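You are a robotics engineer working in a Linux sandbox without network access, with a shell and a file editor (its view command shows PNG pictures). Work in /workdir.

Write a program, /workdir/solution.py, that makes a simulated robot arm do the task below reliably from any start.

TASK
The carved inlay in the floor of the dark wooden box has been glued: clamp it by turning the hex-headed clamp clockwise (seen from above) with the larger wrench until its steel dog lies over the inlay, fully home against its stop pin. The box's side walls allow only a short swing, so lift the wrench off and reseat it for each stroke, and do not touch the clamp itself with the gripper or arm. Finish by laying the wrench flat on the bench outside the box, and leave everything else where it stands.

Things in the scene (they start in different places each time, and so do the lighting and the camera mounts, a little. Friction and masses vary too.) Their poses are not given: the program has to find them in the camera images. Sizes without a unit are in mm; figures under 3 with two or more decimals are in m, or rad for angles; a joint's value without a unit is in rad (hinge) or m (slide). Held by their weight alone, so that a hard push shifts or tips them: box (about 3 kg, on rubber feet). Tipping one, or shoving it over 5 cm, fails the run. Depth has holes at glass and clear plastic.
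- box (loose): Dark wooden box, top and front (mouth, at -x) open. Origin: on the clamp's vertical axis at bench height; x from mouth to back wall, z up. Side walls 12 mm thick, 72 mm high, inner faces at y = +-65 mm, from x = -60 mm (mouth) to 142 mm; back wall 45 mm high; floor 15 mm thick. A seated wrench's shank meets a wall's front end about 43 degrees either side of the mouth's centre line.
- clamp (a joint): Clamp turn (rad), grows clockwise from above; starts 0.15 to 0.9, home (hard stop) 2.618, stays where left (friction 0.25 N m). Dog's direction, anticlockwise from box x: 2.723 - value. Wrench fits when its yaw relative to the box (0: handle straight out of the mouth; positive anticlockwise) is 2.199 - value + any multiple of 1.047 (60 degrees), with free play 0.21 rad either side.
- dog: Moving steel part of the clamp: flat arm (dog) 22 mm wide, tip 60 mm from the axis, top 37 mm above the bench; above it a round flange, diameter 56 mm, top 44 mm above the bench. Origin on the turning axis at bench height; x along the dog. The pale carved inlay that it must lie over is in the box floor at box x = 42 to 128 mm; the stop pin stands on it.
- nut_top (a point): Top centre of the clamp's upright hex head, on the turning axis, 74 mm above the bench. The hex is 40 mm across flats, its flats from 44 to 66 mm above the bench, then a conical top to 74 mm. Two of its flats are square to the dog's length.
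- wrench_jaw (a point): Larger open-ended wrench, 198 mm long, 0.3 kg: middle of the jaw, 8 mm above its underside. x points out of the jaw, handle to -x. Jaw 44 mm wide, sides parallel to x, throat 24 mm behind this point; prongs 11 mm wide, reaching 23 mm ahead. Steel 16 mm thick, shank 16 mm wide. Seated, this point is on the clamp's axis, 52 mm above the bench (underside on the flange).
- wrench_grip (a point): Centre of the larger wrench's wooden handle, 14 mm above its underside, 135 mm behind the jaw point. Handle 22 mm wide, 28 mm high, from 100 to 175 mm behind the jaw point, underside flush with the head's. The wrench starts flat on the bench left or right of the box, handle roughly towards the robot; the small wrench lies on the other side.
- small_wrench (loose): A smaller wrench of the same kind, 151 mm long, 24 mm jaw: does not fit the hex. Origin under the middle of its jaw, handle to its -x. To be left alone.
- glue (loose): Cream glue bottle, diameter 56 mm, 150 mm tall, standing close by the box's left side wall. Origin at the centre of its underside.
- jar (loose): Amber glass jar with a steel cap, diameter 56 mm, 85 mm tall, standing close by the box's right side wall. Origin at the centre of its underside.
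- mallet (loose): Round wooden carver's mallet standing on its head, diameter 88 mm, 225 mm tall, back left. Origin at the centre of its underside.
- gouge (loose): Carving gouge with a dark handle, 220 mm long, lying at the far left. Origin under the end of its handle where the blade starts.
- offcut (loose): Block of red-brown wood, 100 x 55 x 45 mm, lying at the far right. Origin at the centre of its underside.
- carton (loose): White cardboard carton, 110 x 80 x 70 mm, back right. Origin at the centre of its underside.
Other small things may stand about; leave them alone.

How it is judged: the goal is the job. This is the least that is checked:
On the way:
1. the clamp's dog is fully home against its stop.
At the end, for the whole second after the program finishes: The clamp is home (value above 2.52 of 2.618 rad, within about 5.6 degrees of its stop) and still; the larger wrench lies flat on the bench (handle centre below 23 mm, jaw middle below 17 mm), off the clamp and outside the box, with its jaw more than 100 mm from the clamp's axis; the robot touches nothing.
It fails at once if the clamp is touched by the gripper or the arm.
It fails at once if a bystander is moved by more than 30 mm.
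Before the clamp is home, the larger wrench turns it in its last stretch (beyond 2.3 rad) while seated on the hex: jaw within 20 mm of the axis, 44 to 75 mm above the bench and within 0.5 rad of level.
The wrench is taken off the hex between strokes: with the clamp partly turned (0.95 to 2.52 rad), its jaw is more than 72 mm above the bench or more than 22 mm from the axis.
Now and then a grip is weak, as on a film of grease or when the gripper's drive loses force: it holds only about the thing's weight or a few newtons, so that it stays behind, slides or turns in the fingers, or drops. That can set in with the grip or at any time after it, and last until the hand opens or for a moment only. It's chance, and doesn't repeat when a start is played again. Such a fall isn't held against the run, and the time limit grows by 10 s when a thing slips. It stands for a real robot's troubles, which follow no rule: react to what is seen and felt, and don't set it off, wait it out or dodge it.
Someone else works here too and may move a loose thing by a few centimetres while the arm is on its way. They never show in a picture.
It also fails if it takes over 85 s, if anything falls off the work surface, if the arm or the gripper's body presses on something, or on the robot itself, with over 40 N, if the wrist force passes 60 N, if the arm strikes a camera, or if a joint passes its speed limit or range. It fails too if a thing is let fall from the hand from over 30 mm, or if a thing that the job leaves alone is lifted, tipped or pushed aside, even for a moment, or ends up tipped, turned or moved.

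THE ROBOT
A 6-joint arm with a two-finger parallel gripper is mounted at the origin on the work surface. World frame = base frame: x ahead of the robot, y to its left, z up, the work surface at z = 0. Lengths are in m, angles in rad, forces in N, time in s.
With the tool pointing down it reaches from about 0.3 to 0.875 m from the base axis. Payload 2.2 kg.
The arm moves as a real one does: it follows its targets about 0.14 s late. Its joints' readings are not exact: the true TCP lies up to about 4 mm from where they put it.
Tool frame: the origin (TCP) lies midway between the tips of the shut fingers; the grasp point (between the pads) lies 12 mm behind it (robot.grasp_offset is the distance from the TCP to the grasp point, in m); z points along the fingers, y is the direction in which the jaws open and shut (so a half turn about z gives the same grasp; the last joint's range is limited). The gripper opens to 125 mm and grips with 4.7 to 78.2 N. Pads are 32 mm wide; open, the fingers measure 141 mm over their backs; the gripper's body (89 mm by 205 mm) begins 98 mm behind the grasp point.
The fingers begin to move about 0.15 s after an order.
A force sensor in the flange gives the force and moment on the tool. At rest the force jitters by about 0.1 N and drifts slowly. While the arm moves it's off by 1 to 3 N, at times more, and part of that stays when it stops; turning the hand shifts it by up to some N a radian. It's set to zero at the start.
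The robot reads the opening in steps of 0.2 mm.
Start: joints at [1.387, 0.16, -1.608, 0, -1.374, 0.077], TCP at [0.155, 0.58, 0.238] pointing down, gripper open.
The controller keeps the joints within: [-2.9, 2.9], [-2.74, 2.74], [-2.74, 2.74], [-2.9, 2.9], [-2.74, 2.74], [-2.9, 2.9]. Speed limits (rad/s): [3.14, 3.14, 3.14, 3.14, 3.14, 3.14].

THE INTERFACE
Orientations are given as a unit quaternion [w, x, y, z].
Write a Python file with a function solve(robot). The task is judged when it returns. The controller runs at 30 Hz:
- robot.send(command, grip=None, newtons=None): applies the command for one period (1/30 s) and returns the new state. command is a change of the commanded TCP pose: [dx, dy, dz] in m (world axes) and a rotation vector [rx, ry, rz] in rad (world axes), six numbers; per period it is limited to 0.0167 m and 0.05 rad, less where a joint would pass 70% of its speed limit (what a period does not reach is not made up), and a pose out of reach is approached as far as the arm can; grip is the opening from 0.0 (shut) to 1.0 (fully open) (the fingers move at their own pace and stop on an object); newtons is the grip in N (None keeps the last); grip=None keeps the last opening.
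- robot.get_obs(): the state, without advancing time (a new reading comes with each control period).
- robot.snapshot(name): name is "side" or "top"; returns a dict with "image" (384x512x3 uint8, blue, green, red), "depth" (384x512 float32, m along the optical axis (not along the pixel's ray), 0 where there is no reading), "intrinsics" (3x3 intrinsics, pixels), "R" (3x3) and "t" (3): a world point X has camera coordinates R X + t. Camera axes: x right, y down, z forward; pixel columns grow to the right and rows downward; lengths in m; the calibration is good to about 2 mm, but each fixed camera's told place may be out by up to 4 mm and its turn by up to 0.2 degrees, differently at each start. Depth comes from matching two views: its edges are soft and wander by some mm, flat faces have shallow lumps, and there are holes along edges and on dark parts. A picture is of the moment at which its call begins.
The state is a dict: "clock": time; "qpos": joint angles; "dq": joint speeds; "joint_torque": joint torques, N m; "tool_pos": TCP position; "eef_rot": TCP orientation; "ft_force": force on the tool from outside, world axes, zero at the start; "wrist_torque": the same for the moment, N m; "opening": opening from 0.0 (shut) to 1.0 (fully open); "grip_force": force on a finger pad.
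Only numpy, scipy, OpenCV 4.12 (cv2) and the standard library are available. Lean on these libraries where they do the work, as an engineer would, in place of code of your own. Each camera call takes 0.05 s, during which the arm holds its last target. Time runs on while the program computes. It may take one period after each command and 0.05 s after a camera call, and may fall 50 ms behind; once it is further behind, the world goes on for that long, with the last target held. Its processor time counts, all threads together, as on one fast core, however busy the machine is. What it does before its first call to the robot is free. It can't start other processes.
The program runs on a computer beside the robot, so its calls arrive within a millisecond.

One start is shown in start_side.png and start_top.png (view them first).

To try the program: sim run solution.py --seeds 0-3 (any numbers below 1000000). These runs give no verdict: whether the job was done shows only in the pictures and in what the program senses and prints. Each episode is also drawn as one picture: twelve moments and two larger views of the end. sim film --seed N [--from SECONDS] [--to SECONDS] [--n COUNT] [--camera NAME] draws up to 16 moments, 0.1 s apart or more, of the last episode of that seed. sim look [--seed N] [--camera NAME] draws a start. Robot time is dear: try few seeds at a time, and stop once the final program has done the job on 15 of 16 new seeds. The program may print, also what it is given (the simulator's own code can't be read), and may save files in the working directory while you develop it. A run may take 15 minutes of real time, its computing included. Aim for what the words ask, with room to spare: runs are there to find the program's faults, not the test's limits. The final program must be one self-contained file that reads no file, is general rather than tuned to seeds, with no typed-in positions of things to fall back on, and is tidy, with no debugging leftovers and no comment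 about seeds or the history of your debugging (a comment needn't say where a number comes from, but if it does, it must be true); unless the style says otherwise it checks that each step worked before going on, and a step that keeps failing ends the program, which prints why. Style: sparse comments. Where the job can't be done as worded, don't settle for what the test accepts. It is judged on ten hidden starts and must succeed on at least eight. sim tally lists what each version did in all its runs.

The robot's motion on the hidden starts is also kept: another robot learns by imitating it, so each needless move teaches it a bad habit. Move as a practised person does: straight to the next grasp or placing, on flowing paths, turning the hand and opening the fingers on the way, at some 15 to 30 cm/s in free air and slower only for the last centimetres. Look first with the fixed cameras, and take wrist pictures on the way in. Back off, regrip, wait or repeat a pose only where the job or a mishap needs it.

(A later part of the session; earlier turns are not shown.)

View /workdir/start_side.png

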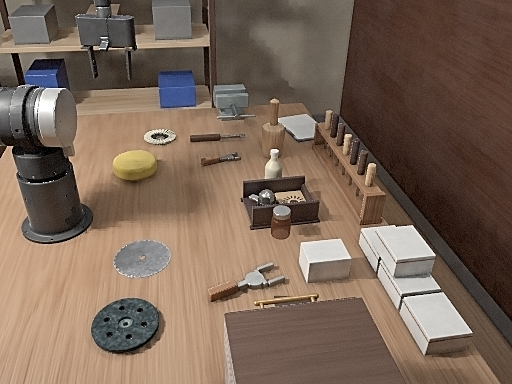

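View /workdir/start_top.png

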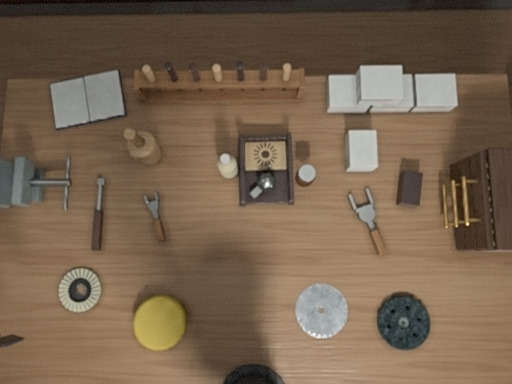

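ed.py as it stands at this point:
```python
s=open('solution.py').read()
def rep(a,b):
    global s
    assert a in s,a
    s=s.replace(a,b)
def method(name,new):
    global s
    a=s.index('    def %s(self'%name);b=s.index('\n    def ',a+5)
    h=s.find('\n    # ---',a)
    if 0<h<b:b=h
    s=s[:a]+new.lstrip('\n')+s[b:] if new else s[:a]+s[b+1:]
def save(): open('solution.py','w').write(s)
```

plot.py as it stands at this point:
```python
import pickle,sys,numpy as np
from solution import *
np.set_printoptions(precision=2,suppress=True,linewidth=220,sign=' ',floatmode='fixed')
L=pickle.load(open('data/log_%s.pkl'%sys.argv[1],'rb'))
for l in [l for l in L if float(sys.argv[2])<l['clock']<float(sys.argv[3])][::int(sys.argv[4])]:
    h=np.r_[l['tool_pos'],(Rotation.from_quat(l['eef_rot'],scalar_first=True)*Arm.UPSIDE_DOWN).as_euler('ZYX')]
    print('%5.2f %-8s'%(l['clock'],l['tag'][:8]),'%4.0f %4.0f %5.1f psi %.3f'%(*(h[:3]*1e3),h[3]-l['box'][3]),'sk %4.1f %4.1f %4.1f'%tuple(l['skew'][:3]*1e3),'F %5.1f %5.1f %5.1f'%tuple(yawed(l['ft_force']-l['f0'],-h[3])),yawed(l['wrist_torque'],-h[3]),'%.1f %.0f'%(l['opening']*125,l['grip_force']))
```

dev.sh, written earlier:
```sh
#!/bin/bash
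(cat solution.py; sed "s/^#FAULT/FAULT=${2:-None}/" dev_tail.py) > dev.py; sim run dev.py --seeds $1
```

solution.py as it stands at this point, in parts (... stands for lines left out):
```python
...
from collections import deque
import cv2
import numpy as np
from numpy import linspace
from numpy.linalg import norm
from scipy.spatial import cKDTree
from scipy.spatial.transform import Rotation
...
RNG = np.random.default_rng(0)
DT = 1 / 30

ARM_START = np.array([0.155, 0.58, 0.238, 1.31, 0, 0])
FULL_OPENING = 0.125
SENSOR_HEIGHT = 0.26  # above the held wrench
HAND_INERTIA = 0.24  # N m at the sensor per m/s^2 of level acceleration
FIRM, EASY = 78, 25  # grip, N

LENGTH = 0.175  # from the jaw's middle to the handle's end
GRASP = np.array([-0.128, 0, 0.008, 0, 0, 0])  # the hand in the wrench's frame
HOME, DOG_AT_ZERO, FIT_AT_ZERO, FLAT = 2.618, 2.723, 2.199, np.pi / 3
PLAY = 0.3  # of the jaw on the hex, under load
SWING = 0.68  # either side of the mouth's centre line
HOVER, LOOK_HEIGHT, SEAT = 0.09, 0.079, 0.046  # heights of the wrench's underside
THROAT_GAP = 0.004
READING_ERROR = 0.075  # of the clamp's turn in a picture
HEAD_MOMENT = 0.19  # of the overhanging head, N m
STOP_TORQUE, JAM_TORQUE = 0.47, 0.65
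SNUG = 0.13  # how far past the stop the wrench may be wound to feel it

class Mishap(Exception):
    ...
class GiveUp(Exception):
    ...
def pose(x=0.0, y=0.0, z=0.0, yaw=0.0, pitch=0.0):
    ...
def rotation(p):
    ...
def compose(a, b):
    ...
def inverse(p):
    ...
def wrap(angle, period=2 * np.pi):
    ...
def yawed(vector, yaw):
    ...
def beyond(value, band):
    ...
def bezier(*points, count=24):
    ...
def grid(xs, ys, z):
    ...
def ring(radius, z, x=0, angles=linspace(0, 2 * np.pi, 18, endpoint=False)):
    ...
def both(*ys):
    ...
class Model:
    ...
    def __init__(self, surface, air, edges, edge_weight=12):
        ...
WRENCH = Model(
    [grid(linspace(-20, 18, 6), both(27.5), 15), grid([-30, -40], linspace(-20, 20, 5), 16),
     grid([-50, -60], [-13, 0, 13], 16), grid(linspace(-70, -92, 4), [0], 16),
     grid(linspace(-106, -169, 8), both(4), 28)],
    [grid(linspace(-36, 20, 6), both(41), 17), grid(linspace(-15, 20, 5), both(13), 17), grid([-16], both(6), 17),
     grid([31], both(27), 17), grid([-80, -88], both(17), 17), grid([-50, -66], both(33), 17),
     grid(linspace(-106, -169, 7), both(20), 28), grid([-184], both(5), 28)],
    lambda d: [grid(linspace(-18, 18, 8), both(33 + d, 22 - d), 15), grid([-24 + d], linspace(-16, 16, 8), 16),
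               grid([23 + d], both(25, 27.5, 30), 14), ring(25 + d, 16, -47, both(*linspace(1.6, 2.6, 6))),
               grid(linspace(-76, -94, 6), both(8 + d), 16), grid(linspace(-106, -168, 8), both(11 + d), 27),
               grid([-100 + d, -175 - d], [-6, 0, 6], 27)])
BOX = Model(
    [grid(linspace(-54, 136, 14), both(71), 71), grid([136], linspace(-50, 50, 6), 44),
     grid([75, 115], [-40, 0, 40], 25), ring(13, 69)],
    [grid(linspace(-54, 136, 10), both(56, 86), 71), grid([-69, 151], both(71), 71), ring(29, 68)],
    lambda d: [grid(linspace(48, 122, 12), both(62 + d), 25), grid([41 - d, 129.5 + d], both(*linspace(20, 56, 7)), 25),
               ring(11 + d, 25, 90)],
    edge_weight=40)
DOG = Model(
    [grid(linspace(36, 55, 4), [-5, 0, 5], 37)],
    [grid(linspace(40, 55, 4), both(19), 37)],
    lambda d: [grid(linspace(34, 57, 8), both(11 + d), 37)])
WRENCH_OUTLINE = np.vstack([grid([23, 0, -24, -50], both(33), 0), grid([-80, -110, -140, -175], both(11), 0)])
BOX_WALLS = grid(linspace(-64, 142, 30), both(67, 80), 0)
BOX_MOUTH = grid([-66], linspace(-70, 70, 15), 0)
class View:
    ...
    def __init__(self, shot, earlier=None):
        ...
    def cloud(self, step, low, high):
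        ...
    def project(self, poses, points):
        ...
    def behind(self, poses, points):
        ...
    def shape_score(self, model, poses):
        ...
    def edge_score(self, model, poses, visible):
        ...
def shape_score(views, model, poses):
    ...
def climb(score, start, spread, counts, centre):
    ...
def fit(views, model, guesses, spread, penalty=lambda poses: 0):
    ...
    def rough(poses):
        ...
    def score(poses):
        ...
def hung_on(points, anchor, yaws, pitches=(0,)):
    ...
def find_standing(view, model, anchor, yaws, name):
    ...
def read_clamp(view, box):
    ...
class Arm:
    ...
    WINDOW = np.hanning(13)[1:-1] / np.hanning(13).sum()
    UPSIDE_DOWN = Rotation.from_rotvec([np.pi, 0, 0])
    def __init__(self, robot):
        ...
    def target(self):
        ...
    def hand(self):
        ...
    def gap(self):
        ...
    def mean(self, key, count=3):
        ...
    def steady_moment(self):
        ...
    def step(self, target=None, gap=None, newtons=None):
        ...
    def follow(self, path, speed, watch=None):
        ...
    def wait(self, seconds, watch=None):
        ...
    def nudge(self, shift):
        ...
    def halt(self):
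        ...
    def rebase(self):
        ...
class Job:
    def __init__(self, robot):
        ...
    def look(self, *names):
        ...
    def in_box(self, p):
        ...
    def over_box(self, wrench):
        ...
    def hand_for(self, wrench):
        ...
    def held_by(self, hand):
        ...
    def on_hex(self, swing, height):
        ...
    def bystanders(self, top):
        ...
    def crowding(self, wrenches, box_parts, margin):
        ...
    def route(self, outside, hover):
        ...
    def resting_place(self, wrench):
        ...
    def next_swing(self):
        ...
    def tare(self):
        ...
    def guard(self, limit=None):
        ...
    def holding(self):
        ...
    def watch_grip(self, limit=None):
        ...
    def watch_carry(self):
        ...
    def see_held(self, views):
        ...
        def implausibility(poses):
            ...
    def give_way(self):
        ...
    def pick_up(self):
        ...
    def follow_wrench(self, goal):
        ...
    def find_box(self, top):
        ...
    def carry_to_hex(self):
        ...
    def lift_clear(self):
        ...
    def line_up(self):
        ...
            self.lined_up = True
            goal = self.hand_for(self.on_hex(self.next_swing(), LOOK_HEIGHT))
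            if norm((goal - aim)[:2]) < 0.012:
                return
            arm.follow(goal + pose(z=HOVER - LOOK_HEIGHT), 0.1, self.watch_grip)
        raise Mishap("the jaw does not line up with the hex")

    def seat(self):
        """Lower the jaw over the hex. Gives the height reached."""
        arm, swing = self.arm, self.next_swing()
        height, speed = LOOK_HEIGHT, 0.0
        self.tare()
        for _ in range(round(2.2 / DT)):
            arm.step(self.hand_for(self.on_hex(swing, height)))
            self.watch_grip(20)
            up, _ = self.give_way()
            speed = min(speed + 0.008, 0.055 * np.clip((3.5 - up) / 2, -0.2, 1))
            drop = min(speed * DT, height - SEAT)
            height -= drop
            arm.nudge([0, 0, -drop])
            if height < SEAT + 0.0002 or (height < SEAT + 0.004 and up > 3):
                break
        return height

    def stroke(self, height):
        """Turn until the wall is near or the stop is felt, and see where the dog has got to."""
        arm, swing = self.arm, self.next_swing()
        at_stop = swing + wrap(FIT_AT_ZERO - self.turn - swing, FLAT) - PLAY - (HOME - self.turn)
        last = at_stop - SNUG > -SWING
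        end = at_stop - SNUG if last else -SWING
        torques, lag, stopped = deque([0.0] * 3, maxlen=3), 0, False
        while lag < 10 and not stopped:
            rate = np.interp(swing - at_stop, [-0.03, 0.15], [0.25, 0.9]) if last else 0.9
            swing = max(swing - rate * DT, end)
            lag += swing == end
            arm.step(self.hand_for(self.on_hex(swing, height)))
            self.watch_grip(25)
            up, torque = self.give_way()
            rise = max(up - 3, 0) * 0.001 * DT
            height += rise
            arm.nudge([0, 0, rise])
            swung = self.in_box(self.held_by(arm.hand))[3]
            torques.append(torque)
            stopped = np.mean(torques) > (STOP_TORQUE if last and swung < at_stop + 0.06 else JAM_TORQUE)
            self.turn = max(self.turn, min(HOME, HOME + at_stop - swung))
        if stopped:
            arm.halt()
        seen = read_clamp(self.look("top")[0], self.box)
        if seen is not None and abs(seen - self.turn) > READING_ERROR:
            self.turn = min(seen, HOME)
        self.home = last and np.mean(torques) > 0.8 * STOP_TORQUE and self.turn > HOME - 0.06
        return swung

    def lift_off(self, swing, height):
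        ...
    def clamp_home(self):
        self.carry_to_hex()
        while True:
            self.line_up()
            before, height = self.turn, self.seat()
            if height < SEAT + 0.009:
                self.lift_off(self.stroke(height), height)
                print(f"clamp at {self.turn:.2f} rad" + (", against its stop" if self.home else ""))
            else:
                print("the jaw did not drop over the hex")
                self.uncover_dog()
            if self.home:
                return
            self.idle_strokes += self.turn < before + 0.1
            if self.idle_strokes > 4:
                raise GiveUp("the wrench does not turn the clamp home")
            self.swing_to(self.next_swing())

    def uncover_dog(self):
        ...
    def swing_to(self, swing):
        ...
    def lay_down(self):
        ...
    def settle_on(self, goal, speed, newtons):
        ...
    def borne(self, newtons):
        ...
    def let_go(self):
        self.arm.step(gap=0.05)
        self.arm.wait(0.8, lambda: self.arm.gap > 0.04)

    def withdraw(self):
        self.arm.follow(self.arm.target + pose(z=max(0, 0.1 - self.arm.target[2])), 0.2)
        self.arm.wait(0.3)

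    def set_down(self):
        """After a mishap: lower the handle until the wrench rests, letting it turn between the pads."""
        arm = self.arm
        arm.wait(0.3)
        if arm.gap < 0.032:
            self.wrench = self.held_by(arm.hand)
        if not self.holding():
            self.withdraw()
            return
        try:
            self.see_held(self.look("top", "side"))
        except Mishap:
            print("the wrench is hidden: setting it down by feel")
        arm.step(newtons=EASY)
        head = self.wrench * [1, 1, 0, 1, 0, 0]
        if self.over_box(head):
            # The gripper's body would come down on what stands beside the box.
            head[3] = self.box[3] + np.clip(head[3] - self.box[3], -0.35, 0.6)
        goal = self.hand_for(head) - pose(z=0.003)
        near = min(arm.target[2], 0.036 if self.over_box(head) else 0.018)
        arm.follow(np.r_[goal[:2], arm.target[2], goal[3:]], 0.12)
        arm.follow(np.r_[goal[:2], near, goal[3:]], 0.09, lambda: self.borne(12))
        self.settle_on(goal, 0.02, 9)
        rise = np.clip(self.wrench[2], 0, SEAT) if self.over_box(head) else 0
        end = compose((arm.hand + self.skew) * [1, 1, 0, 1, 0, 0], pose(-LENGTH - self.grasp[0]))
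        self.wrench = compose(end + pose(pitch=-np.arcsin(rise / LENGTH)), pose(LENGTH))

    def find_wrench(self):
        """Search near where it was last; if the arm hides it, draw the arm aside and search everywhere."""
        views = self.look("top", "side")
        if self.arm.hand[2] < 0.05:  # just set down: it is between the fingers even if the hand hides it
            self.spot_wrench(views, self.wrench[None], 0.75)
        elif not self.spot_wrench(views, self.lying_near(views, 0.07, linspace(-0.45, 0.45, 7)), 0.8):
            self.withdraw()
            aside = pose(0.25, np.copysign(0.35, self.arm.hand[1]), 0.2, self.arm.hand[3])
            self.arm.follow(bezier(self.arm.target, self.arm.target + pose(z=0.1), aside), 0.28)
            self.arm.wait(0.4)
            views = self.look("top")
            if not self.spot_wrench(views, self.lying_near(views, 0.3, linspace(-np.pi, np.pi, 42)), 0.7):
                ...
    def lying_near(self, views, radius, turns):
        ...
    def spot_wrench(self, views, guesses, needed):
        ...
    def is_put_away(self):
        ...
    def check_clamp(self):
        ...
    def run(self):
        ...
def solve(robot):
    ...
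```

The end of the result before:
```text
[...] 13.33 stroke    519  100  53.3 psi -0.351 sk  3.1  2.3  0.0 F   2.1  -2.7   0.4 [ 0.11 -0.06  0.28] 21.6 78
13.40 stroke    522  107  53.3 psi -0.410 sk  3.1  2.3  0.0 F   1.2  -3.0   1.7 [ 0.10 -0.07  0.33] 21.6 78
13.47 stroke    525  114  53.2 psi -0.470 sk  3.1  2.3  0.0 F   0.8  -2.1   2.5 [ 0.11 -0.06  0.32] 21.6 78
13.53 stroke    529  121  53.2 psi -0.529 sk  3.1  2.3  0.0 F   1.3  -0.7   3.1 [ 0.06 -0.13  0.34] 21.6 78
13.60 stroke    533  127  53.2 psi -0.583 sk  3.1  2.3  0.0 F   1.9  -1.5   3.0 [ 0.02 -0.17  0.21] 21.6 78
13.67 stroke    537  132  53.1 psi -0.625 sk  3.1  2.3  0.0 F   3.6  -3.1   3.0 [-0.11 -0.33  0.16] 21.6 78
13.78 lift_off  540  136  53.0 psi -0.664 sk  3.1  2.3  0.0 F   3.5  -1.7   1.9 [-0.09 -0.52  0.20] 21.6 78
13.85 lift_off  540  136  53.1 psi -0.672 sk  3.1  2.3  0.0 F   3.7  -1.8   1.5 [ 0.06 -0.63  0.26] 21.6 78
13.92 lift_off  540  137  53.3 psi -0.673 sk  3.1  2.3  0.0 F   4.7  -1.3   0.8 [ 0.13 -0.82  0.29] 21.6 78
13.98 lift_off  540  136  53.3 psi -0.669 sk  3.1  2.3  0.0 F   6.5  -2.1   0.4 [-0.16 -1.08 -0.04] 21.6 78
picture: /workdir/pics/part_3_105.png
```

```bash
cd /workdir; python3 - <<'E'
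from ed import *
rep("FIRM, EASY = 78, 25","FIRM, EASY = 78, 18")
method('seat','''
    def seat(self):
        """Lower the jaw over the hex. Gives the height reached."""
        arm, swing = self.arm, self.next_swing()
        height, speed = LOOK_HEIGHT, 0.0
        self.tare()
        for _ in range(round(2.2 / DT)):
            arm.step(self.hand_for(self.on_hex(swing, height)))
            self.watch_grip(28)
            up, _ = self.give_way()
            pace = np.interp(height - SEAT, [0.002, 0.012], [0.025, 0.055])
            speed = min(speed + 0.008, pace * np.clip((3.5 - up) / 2, -0.2, 1))
            drop = min(speed * DT, height - SEAT)
            if up > 5:  # the arm lags: take back what it has still to travel
                drop = min(drop, (arm.command[2] - arm.hand[2]) / 2)
            height -= drop
            arm.nudge([0, 0, -drop])
            if height < SEAT + 0.0002 or (up > 3 and self.held_by(arm.hand)[2] < SEATED_BELOW):
                break
        return height
''')
rep("if height < SEAT + 0.009:","if height < SEATED_BELOW + 0.001:")
rep("HOVER, LOOK_HEIGHT, SEAT = 0.09, 0.079, 0.046 ","HOVER, LOOK_HEIGHT, SEATED_BELOW, SEAT = 0.09, 0.079, 0.056, 0.046 ")
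rep("rise = max(up - 3, 0) * 0.001 * DT","rise = max(up - 3, 0) * 0.002 * DT")
method('set_down','''
    def set_down(self):
        """After a mishap: lower the handle until the wrench rests, letting it turn between the pads."""
        arm = self.arm
        arm.step(newtons=EASY)
        arm.wait(0.3)
        if arm.gap < 0.032:
            self.wrench = self.held_by(arm.hand)
        if not self.holding():
            self.withdraw()
            return
        try:
            self.see_held(self.look("top", "side"))
        except Mishap:
            print("the wrench is hidden: setting it down by feel")
        head = self.wrench * [1, 1, 0, 1, 0, 0]
        inside = self.over_box(head)
        for swings in ((-0.35, 0.55), (-0.1, 0.3)):  # clear of the walls and of what stands beside them
            if inside:
                head[3] = self.box[3] + np.clip(head[3] - self.box[3], *swings)
            goal = self.hand_for(head) - pose(z=0.003)
            near = min(arm.target[2], 0.036 if inside else 0.018)
            arm.follow(np.r_[goal[:2], arm.target[2], goal[3:]], 0.12)
            arm.follow(np.r_[goal[:2], near, goal[3:]], 0.09, lambda: self.borne(15))
            self.settle_on(goal, 0.02, 10)
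            if arm.hand[2] < 0.04:
                break
            arm.follow(arm.target + pose(z=0.012), 0.1)
        else:
            raise GiveUp("the wrench cannot be set down")
        rise = np.clip(self.wrench[2], 0, SEAT) if inside else 0
        end = compose((arm.hand + self.skew) * [1, 1, 0, 1, 0, 0], pose(-LENGTH - self.grasp[0]))
        self.wrench = compose(end + pose(pitch=-np.arcsin(rise / LENGTH)), pose(LENGTH))
''')
save()
E
rm data/log* data/shots*
F='grep -v -E "find_box|__init__|find_standing|drawn|^1 run|printed|read_clamp"'
./dev.sh 105 "('seat',1,.1,.06,'weak')" 55 | tee /tmp/o | eval $F; grep -q Traceback /tmp/o || (./dev.sh 12 "('stroke',1,1.6,99,'weak')" 55; ./dev.sh 13 "('lift_off',2,.3,99,'weak')" 55; ./dev.sh 14 "('carry_to_hex',0,2.05,99,'weak')" 55) | eval $F; sim tally | tail -5
```

```text
seed 105: ran (27.98 s)
  peaks (forces smoothed over 0.04 s; joint_speed as a share of its limit): {'wrist_N': 18.56, 'joint_speed': 0.51}; upsets: ['wrench was moved 29 mm at 1.7 s']
       1.97 follow_wrench  W [573.8, 347.7, 0.0, 106.6, 0.0, 0.0] 1.02 
       6.13 see_held       W [642.3, 57.6, 80.1, 657.4, -2.2, 1.3] 0.78 
    clamp at 1.49 rad
       10.95 see_held       W [638.0, 51.8, 83.5, 650.1, -5.8, 0.8] 0.78 
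    FAULT at 11.08
    clamp at 2.54 rad
       15.30 see_held       W [640.5, 63.3, 76.3, -413.8, 84.0, 3.8] 0.62 
       15.58 see_held       W [639.1, 58.5, 79.9, -144.4, 59.5, 1.5] 0.60 
       15.77 see_held       W [638.1, 61.0, 77.1, 40.3, 79.5, 1.6] 0.71 
       16.48 see_held       W [638.7, 55.0, 70.5, 651.3, 74.7, 2.3] 0.91 
    the wrench has shifted in the fingers: taking it up afresh
       16.92 see_held       W [643.1, 57.1, 65.1, 659.0, 85.8, -0.9] 0.73 
       19.02 spot_wrench    W [644.7, 55.6, 50.4, 522.7, -289.0, -5.9] 0.50 
       21.30 see_held       W [647.8, 58.2, 88.2, 636.1, -38.0, 2.2] 0.61 
    clamp at 2.62 rad, against its stop
       26.58 spot_wrench    W [504.9, 76.7, -1.2, 756.0, 12.3, 2.4] 1.01 
    done: the clamp is home and the wrench lies on the bench
    phases pick_up@0.0 carry_to_hex@3.2 line_up@5.7 seat@6.1 stroke@7.1 lift_off@8.9 swing_to@9.6 line_up@10.5 seat@10.9 stroke@12.6 lift_off@14.3 swing_to@15.0 line_up@16.0 set_down@16.5 let_go@18.8 pick_up@19.0 carry_to_hex@19.9 line_up@20.8 seat@21.3 stroke@22.2 lift_off@23.1 lay_down@23.9 withdraw@25.8
    log 6438
seed 12: ran (28.29 s, 0.11 s of it while the program computed)
  peaks (forces smoothed over 0.04 s; joint_speed as a share of its limit): {'wrist_N': 16.2, 'joint_speed': 0.52}
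       4.19 follow_wrench  W [591.1, -337.7, 0.0, 334.7, 0.0, 0.0] 1.18 
       8.43 see_held       W [611.0, 49.1, 79.8, 513.5, -2.0, 0.5] 0.96 
    clamp at 1.49 rad
       13.24 see_held       W [607.6, 49.0, 81.3, 499.4, -8.0, 2.1] 0.89 
    FAULT at 15.94
    the grip has gone slack: taking it up afresh
       16.41 see_held       W [611.4, 52.8, 44.1, -836.5, -16.6, 1.2] 0.71 
       18.48 spot_wrench    W [612.9, 53.1, 45.8, -502.0, -265.0, 8.1] 0.78 
       21.46 see_held       W [613.4, 50.3, 85.7, 508.8, -19.6, -0.7] 0.74 
    clamp at 2.62 rad, against its stop
       26.84 spot_wrench    W [481.7, 93.4, -2.7, 593.9, -19.9, 21.7] 1.13 
    done: the clamp is home and the wrench lies on the bench
    phases pick_up@0.0 carry_to_hex@5.3 line_up@7.9 seat@8.4 stroke@9.4 lift_off@11.2 swing_to@11.9 line_up@12.8 seat@13.2 stroke@14.3 set_down@16.1 let_go@18.2 pick_up@18.5 carry_to_hex@19.4 line_up@21.0 seat@21.5 stroke@22.4 lift_off@23.4 lay_down@24.1 withdraw@26.1
    log 6143
seed 13: ran (30.17 s, 0.05 s of it while the program computed)
  peaks (forces smoothed over 0.04 s; joint_speed as a share of its limit): {'wrist_N': 17.02, 'joint_speed': 0.52}; upsets: ['wrench was moved 32 mm at 1.6 s']
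       2.25 follow_wrench  W [578.2, 282.8, 0.0, 319.6, 0.0, 0.0] 0.99 
       5.78 see_held       W [649.3, 43.9, 78.7, -221.0, 9.8, -0.1] 0.70 
    clamp at 0.45 rad
       9.80 see_held       W [652.9, 41.1, 84.2, 543.4, -14.4, 0.7] 0.79 
    clamp at 1.49 rad
       14.62 see_held       W [651.9, 39.6, 85.2, 545.1, -3.1, 0.4] 0.70 
    FAULT at 17.87
    the grip has gone slack: taking it up afresh
       18.33 see_held       W [649.7, 45.8, 46.3, -614.5, 100.4, 1.6] 0.62 
       20.40 spot_wrench    W [651.7, 44.7, 46.1, -481.5, -278.1, 26.7] 0.74 
       23.38 see_held       W [660.9, 44.8, 85.1, 546.5, -25.6, -0.7] 0.71 
    clamp at 2.62 rad, against its stop
       28.77 spot_wrench    W [518.9, 76.5, -1.2, 636.7, 4.4, 32.1] 1.16 
    done: the clamp is home and the wrench lies on the bench
    phases pick_up@0.0 carry_to_hex@3.5 line_up@5.3 seat@5.8 stroke@6.7 lift_off@7.7 swing_to@8.4 line_up@9.3 seat@9.8 stroke@10.7 lift_off@12.5 swing_to@13.2 line_up@14.1 seat@14.6 stroke@15.8 lift_off@17.6 set_down@18.0 let_go@20.1 pick_up@20.4 carry_to_hex@21.3 line_up@22.9 seat@23.4 stroke@24.3 lift_off@25.2 lay_down@26.0 withdraw@28.0
    log 6546
seed 14: ran (28.9 s)
  peaks (forces smoothed over 0.04 s; joint_speed as a share of its limit): {'wrist_N': 15.18, 'joint_speed': 0.51}
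       3.80 follow_wrench  W [570.8, -288.8, 0.0, -32.6, 0.0, 0.0] 1.02 
    FAULT at 7.00
    the grip has gone slack: taking it up afresh
       7.47 see_held       W [647.3, -12.1, 68.3, 692.3, 83.9, -0.6] 0.86 
       9.23 spot_wrench    W [647.7, -14.8, 49.6, 666.4, -276.8, 97.9] 0.56 
       11.45 see_held       W [644.2, -9.3, 82.8, 698.1, 3.6, 6.4] 0.87 
    clamp at 1.49 rad
       17.27 see_held       W [648.8, -11.9, 84.3, 849.2, -40.3, 5.0] 0.49 
    clamp at 2.54 rad
       22.12 see_held       W [648.0, -13.1, 85.4, 850.8, -41.0, 4.5] 0.54 
    clamp at 2.62 rad, against its stop
       27.50 spot_wrench    W [509.0, -19.9, -2.0, 949.1, 33.9, 28.0] 1.14 
    done: the clamp is home and the wrench lies on the bench
    phases pick_up@0.0 carry_to_hex@4.9 line_up@6.7 set_down@7.1 let_go@9.0 pick_up@9.2 carry_to_hex@10.1 line_up@10.9 seat@11.4 stroke@13.5 lift_off@15.2 swing_to@15.9 line_up@16.8 seat@17.3 stroke@18.2 lift_off@20.0 swing_to@20.7 line_up@21.6 seat@22.1 stroke@23.1 lift_off@24.0 lay_down@24.8 withdraw@26.7
    log 6507
version 25, dev.py: 1 runs, on seeds 105; peak wrist force 19 N, highest fall 1 mm, largest shift of a thing to be left alone 0 mm
version 26, dev.py: 1 runs, on seeds 12; peak wrist force 16 N, highest fall 0 mm, largest shift of a thing to be left alone 0 mm
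version 27, dev.py: 1 runs, on seeds 13; peak wrist force 17 N, highest fall 0 mm, largest shift of a thing to be left alone 0 mm
version 28, dev.py: 1 runs, on seeds 14; peak wrist force 15 N, highest fall 4 mm, largest shift of a thing to be left alone 0 mm
The program as it stands hasn't run.
```

```bash
cd /workdir; python3 plot.py 6507 11.3 14.3 3; python3 - <<'E'
import pickle
L=pickle.load(open('data/log_6507.pkl','rb'));print([(round(l['clock'],1),round(l['turn'],2)) for l in L[::30]])
E
grep -E "read_clamp" /tmp/o | head -0
```

```text
11.32 line_up   547  -93  93.8 psi 0.520 sk  0.0  0.0  0.0 F   0.6   2.9  -0.1 [-0.05  0.13  0.01] 21.8 76
11.42 line_up   547  -93  92.0 psi 0.520 sk  0.0  0.0  0.0 F   0.5   3.2  -0.8 [-0.01  0.19  0.01] 21.8 76
11.62 seat      548  -93  88.8 psi 0.516 sk -0.2  1.4  0.0 F   0.0  -0.4   0.2 [-0.03  0.18 -0.02] 21.8 76
11.72 seat      549  -93  87.7 psi 0.516 sk -0.2  1.4  0.0 F  -0.1  -0.5   0.5 [-0.03  0.14  0.01] 21.8 76
11.82 seat      549  -93  84.7 psi 0.518 sk -0.2  1.4  0.0 F  -0.2  -0.6   0.1 [-0.03  0.16  0.00] 21.8 76
11.92 seat      549  -94  80.0 psi 0.520 sk -0.2  1.4  0.0 F  -0.1   0.3  -0.3 [-0.07  0.15  0.01] 21.8 76
12.02 seat      549  -95  74.6 psi 0.519 sk -0.2  1.4  0.0 F  -1.3  -0.7   2.1 [-0.37 -0.03 -0.16] 21.8 76
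12.12 seat      551  -96  70.3 psi 0.519 sk -0.4  1.6  0.0 F  -1.4  -0.8   7.1 [-0.54 -0.25 -0.21] 21.8 76
12.22 seat      553  -98  68.1 psi 0.519 sk -0.9  2.2  0.0 F  -2.3  -2.8  12.8 [-0.93 -0.92 -0.27] 21.6 78
12.32 seat      553  -98  67.9 psi 0.518 sk -1.5  2.9  0.0 F  -1.0  -2.1  11.5 [-0.91 -1.12 -0.32] 21.6 78
12.42 seat      553  -98  68.4 psi 0.519 sk -2.0  3.5  0.0 F  -0.4  -1.9   9.2 [-0.73 -1.07 -0.25] 21.6 78
12.52 seat      553  -98  68.9 psi 0.520 sk -2.3  3.9  0.0 F   1.7  -1.9   6.7 [-0.65 -1.07 -0.22] 21.6 78
12.62 seat      552  -99  69.6 psi 0.519 sk -2.7  4.3  0.0 F   0.8  -2.9   5.5 [-0.82 -0.83 -0.29] 21.6 78
12.72 seat      551  -99  70.2 psi 0.519 sk -3.1  4.8  0.0 F   1.0  -2.5   4.0 [-0.91 -0.63 -0.37] 21.6 78
12.82 seat      551  -99  70.8 psi 0.519 sk -3.6  5.4  0.0 F   0.7  -2.4   3.1 [-0.91 -0.39 -0.40] 21.6 78
12.92 seat      550 -100  71.5 psi 0.520 sk -4.1  6.0  0.0 F   0.1  -1.2   1.9 [-0.72 -0.15 -0.33] 21.6 78
13.02 seat      550 -100  71.8 psi 0.521 sk -4.4  6.4  0.0 F  -0.1  -0.5   1.3 [-0.46  0.01 -0.19] 21.6 78
13.12 seat      551 -100  70.2 psi 0.521 sk -4.6  6.6  0.0 F  -1.3  -0.0   5.6 [-0.33 -0.26 -0.13] 21.6 78
13.22 seat      552 -100  65.7 psi 0.520 sk -4.7  6.8  0.0 F   0.0  -1.5  -0.5 [-0.55  0.13 -0.24] 21.6 78
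13.32 seat      552 -101  63.5 psi 0.522 sk -4.9  7.0  0.0 F  -1.2   0.6   0.8 [-0.05  0.15 -0.01] 21.6 78
13.42 seat      553 -101  60.6 psi 0.521 sk -4.9  7.0  0.0 F  -1.0   0.4  -0.3 [-0.09  0.18 -0.01] 21.6 78
13.52 seat      553 -101  56.8 psi 0.521 sk -4.9  7.0  0.0 F  -0.9   0.1  -0.0 [-0.02  0.16  0.01] 21.6 78
13.62 stroke    552 -101  53.9 psi 0.520 sk -4.9  7.0  0.0 F  -0.6  -0.4  -0.3 [-0.05  0.15 -0.01] 21.6 78
13.72 stroke    552 -101  52.9 psi 0.511 sk -4.9  7.0  0.0 F  -0.3  -1.3   0.2 [-0.04  0.15 -0.01] 21.6 78
13.82 stroke    550  -99  52.1 psi 0.476 sk -4.9  7.0  0.0 F  -0.3  -1.2  -1.0 [-0.16  0.20 -0.01] 21.6 78
13.92 stroke    545  -92  52.1 psi 0.412 sk -4.9  7.0  0.0 F   0.1  -0.8  -0.6 [ 0.02  0.20  0.08] 21.6 78
14.02 stroke    539  -82  52.2 psi 0.331 sk -4.9  7.0  0.0 F  -0.4   0.6  -1.2 [ 0.13  0.21  0.10] 21.6 78
14.12 stroke    533  -72  52.4 psi 0.245 sk -4.9  7.0  0.0 F   0.1  -0.0  -1.5 [-0.10  0.22  0.23] 21.6 78
14.22 stroke    529  -61  52.5 psi 0.156 sk -4.9  7.0  0.0 F   1.0   0.5  -1.3 [-0.15  0.25  0.24] 21.6 78
[(0.1, np.float64(0.63)), (1.1, np.float64(0.63)), (2.1, np.float64(0.63)), (3.1, np.float64(0.63)), (4.2, np.float64(0.63)), (5.2, np.float64(0.63)), (6.2, np.float64(0.63)), (7.2, np.float64(0.63)), (8.3, np.float64(0.63)), (9.4, np.float64(0.63)), (10.5, np.float64(0.63)), (11.6, np.float64(0.63)), (12.6, np.float64(0.63)), (13.6, np.float64(0.63)), (14.6, np.float64(0.99)), (15.6, np.float64(1.49)), (16.6, np.float64(1.49)), (17.7, np.float64(1.49)), (18.7, np.float64(1.49)), (19.7, np.float64(2.31)), (20.8, np.float64(2.54)), (21.8, np.float64(2.54)), (22.9, np.float64(2.54)), (23.9, 2.62), (24.9, 2.62), (25.9, 2.62), (26.9, 2.62)]
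```

```bash
cd /workdir; sed -i 's/round(2.2 \/ DT)/round(3 \/ DT)/' solution.py; python3 -m pyflakes solution.py 2>/dev/null; awk 'length>120' solution.py; sim run solution.py --seeds 200-207 | grep -v -E "printed|drawn|clamp at [01]|clamp at 2.5"
```

```text
seed 200: ran (23.97 s, 0.05 s of it while the program computed)
  peaks (forces smoothed over 0.04 s; joint_speed as a share of its limit): {'wrist_N': 5.55, 'joint_speed': 0.52}
    clamp at 2.62 rad, against its stop
    done: the clamp is home and the wrench lies on the bench
seed 201: ran (24.0 s, 0.05 s of it while the program computed)
  peaks (forces smoothed over 0.04 s; joint_speed as a share of its limit): {'wrist_N': 5.03, 'joint_speed': 0.51}
    clamp at 2.62 rad, against its stop
    done: the clamp is home and the wrench lies on the bench
seed 202: ran (23.81 s, 0.06 s of it while the program computed)
  peaks (forces smoothed over 0.04 s; joint_speed as a share of its limit): {'wrist_N': 5.31, 'joint_speed': 0.53}
    clamp at 2.62 rad, against its stop
    done: the clamp is home and the wrench lies on the bench
seed 203: ran (28.7 s, 0.07 s of it while the program computed)
  peaks (forces smoothed over 0.04 s; joint_speed as a share of its limit): {'wrist_N': 5.43, 'joint_speed': 0.52}; upsets: ['wrench was moved 23 mm at 3.8 s']
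    clamp at 2.62 rad, against its stop
    done: the clamp is home and the wrench lies on the bench
seed 204: ran (28.97 s, 0.07 s of it while the program computed)
  peaks (forces smoothed over 0.04 s; joint_speed as a share of its limit): {'wrist_N': 5.74, 'joint_speed': 0.52}
    clamp at 2.62 rad, against its stop
    done: the clamp is home and the wrench lies on the bench
seed 205: ran (24.07 s, 0.05 s of it while the program computed)
  peaks (forces smoothed over 0.04 s; joint_speed as a share of its limit): {'wrist_N': 6.74, 'joint_speed': 0.51}; upsets: ['wrench was moved 21 mm at 3.4 s']
    clamp at 2.62 rad, against its stop
    done: the clamp is home and the wrench lies on the bench
seed 206: ran (22.17 s, 0.05 s of it while the program computed)
  peaks (forces smoothed over 0.04 s; joint_speed as a share of its limit): {'wrist_N': 5.81, 'joint_speed': 0.52}; upsets: ['wrench was moved 22 mm at 1.8 s']
    clamp at 2.62 rad, against its stop
    done: the clamp is home and the wrench lies on the bench
seed 207: ran (24.0 s, 0.05 s of it while the program computed)
  peaks (forces smoothed over 0.04 s; joint_speed as a share of its limit): {'wrist_N': 5.91, 'joint_speed': 0.52}; upsets: ['wrench was moved 16 mm at 3.3 s']
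    clamp at 2.62 rad, against its stop
    done: the clamp is home and the wrench lies on the bench
8 run
```

```bash
cd /workdir; sim run solution.py --seeds 208-215 | grep -v -E "printed|drawn|clamp at [01]|clamp at 2.5"; sim tally | tail -1; python3 - <<'E'
import cv2,glob,numpy as np
o=[]
for s in range(200,216):
    im=cv2.imread(sorted(glob.glob(f'pics/film_*_{s}.png'))[-1]);a=cv2.resize(im[800:1060,170:430],None,fx=1.8,fy=1.8,interpolation=cv2.INTER_CUBIC)
    b=cv2.resize(im[860:1010,780:1040],(468,270),interpolation=cv2.INTER_CUBIC)
    cv2.putText(a,str(s),(5,22),0,.7,(0,255,255),2);o.append(np.vstack([a,b]))
for k in(0,1):cv2.imwrite(f'pics/end{k}.png',np.vstack([np.hstack(o[i:i+4]) for i in(8*k,8*k+4)]))
E
```

View /workdir/pics/end0.png

View /workdir/pics/end1.png

```text
seed 208: ran (23.64 s, 0.06 s of it while the program computed)
  peaks (forces smoothed over 0.04 s; joint_speed as a share of its limit): {'wrist_N': 5.43, 'joint_speed': 0.51}
    clamp at 2.62 rad, against its stop
    done: the clamp is home and the wrench lies on the bench
seed 209: ran (27.9 s, 0.07 s of it while the program computed)
  peaks (forces smoothed over 0.04 s; joint_speed as a share of its limit): {'wrist_N': 5.71, 'joint_speed': 0.52}
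    clamp at 2.62 rad, against its stop
    done: the clamp is home and the wrench lies on the bench
seed 210: ran (28.82 s, 0.05 s of it while the program computed)
  peaks (forces smoothed over 0.04 s; joint_speed as a share of its limit): {'wrist_N': 5.07, 'joint_speed': 0.52}; upsets: ['wrench was moved 23 mm at 3.6 s']
    clamp at 2.62 rad, against its stop
    done: the clamp is home and the wrench lies on the bench
seed 211: ran (23.48 s, 0.07 s of it while the program computed)
  peaks (forces smoothed over 0.04 s; joint_speed as a share of its limit): {'wrist_N': 11.62, 'joint_speed': 0.52}; upsets: ['wrench was moved 22 mm at 1.8 s']
    clamp at 2.62 rad, against its stop
    done: the clamp is home and the wrench lies on the bench
seed 212: ran (27.02 s, 0.06 s of it while the program computed)
  peaks (forces smoothed over 0.04 s; joint_speed as a share of its limit): {'wrist_N': 7.22, 'joint_speed': 0.51}
    clamp at 2.62 rad, against its stop
    done: the clamp is home and the wrench lies on the bench
seed 213: ran (23.8 s, 0.05 s of it while the program computed)
  peaks (forces smoothed over 0.04 s; joint_speed as a share of its limit): {'wrist_N': 5.62, 'joint_speed': 0.52}
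    clamp at 2.62 rad, against its stop
    done: the clamp is home and the wrench lies on the bench
seed 214: ran (23.49 s, 0.06 s of it while the program computed)
  peaks (forces smoothed over 0.04 s; joint_speed as a share of its limit): {'wrist_N': 4.74, 'joint_speed': 0.52}; upsets: ['wrench was moved 24 mm at 1.7 s']
    clamp at 2.62 rad, against its stop
    done: the clamp is home and the wrench lies on the bench
seed 215: ran (22.9 s, 0.05 s of it while the program computed)
  peaks (forces smoothed over 0.04 s; joint_speed as a share of its limit): {'wrist_N': 5.64, 'joint_speed': 0.51}; upsets: ['wrench was moved 25 mm at 1.5 s']
    clamp at 2.62 rad, against its stop
    done: the clamp is home and the wrench lies on the bench
8 run
version 29, solution.py as it stands: 16 runs, on seeds 200-215; peak wrist force 12 N, highest fall 0 mm, largest shift of a thing to be left alone 0 mm
```

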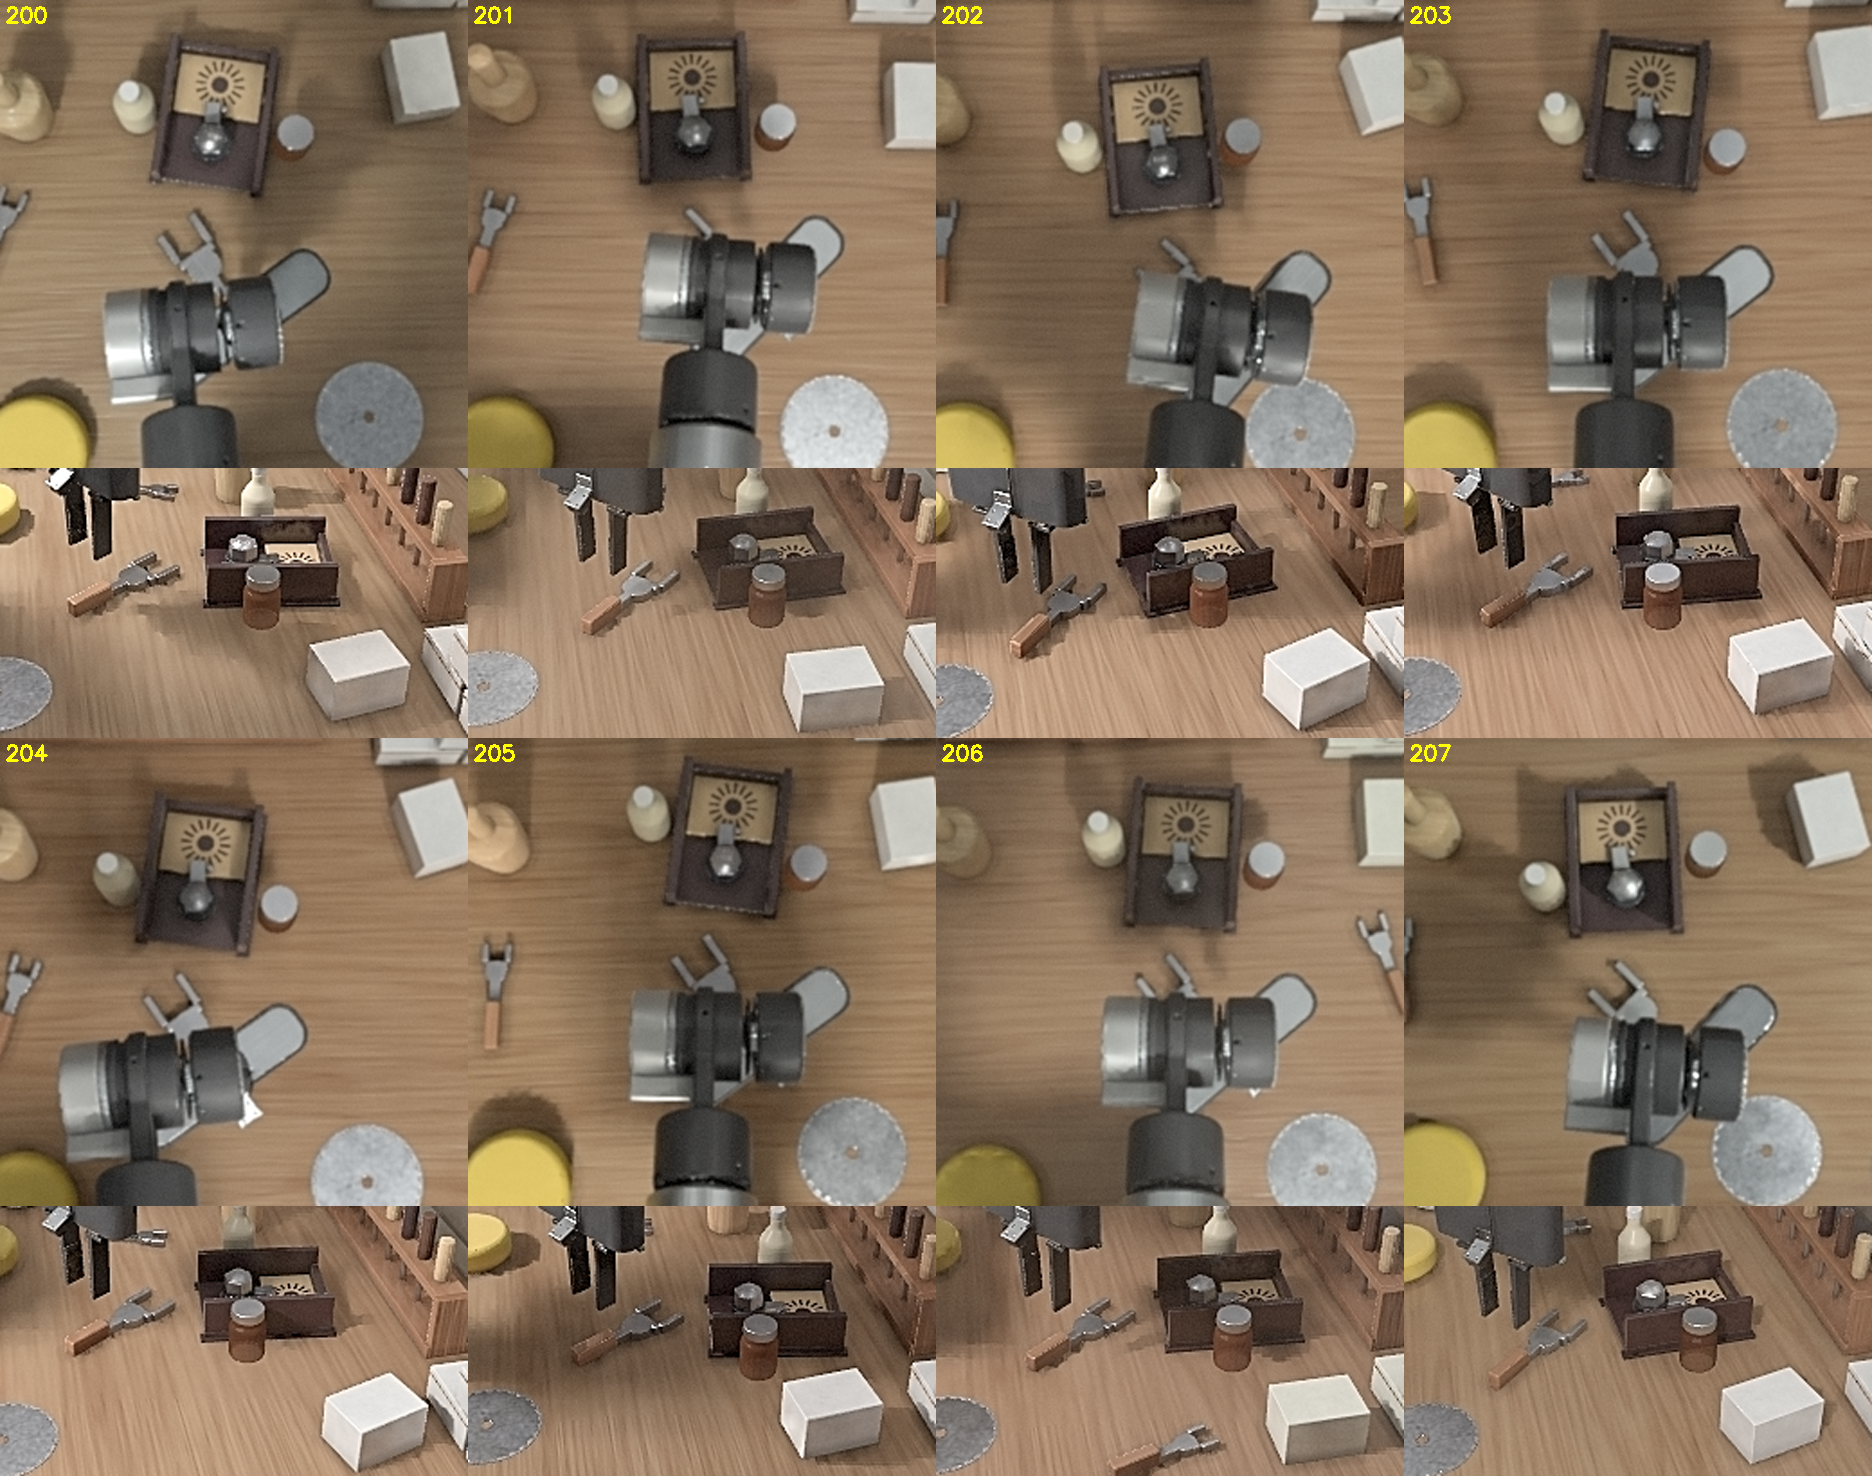

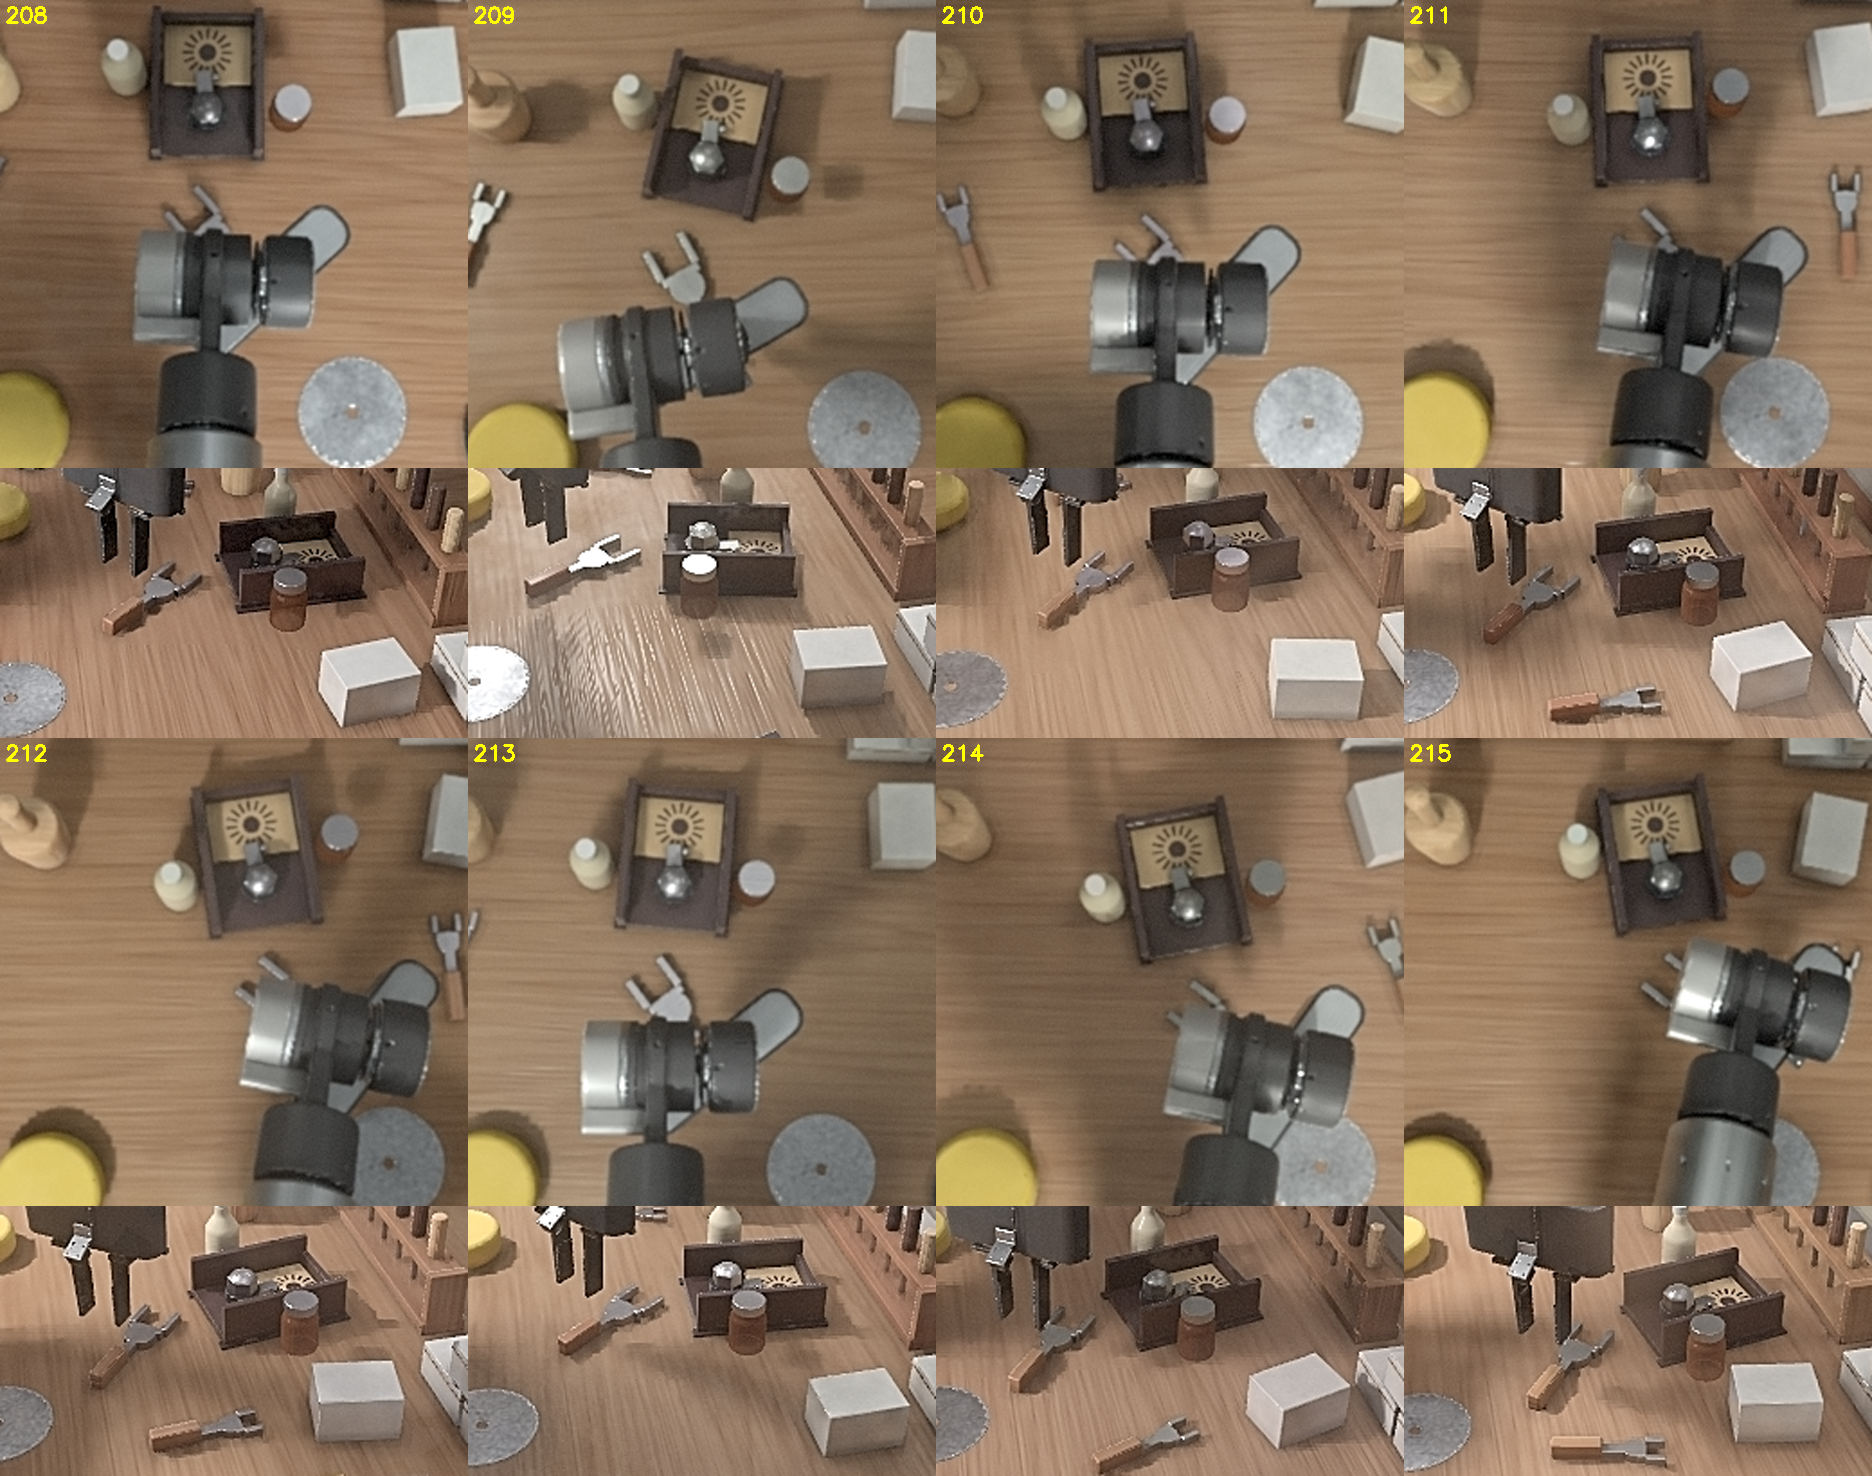

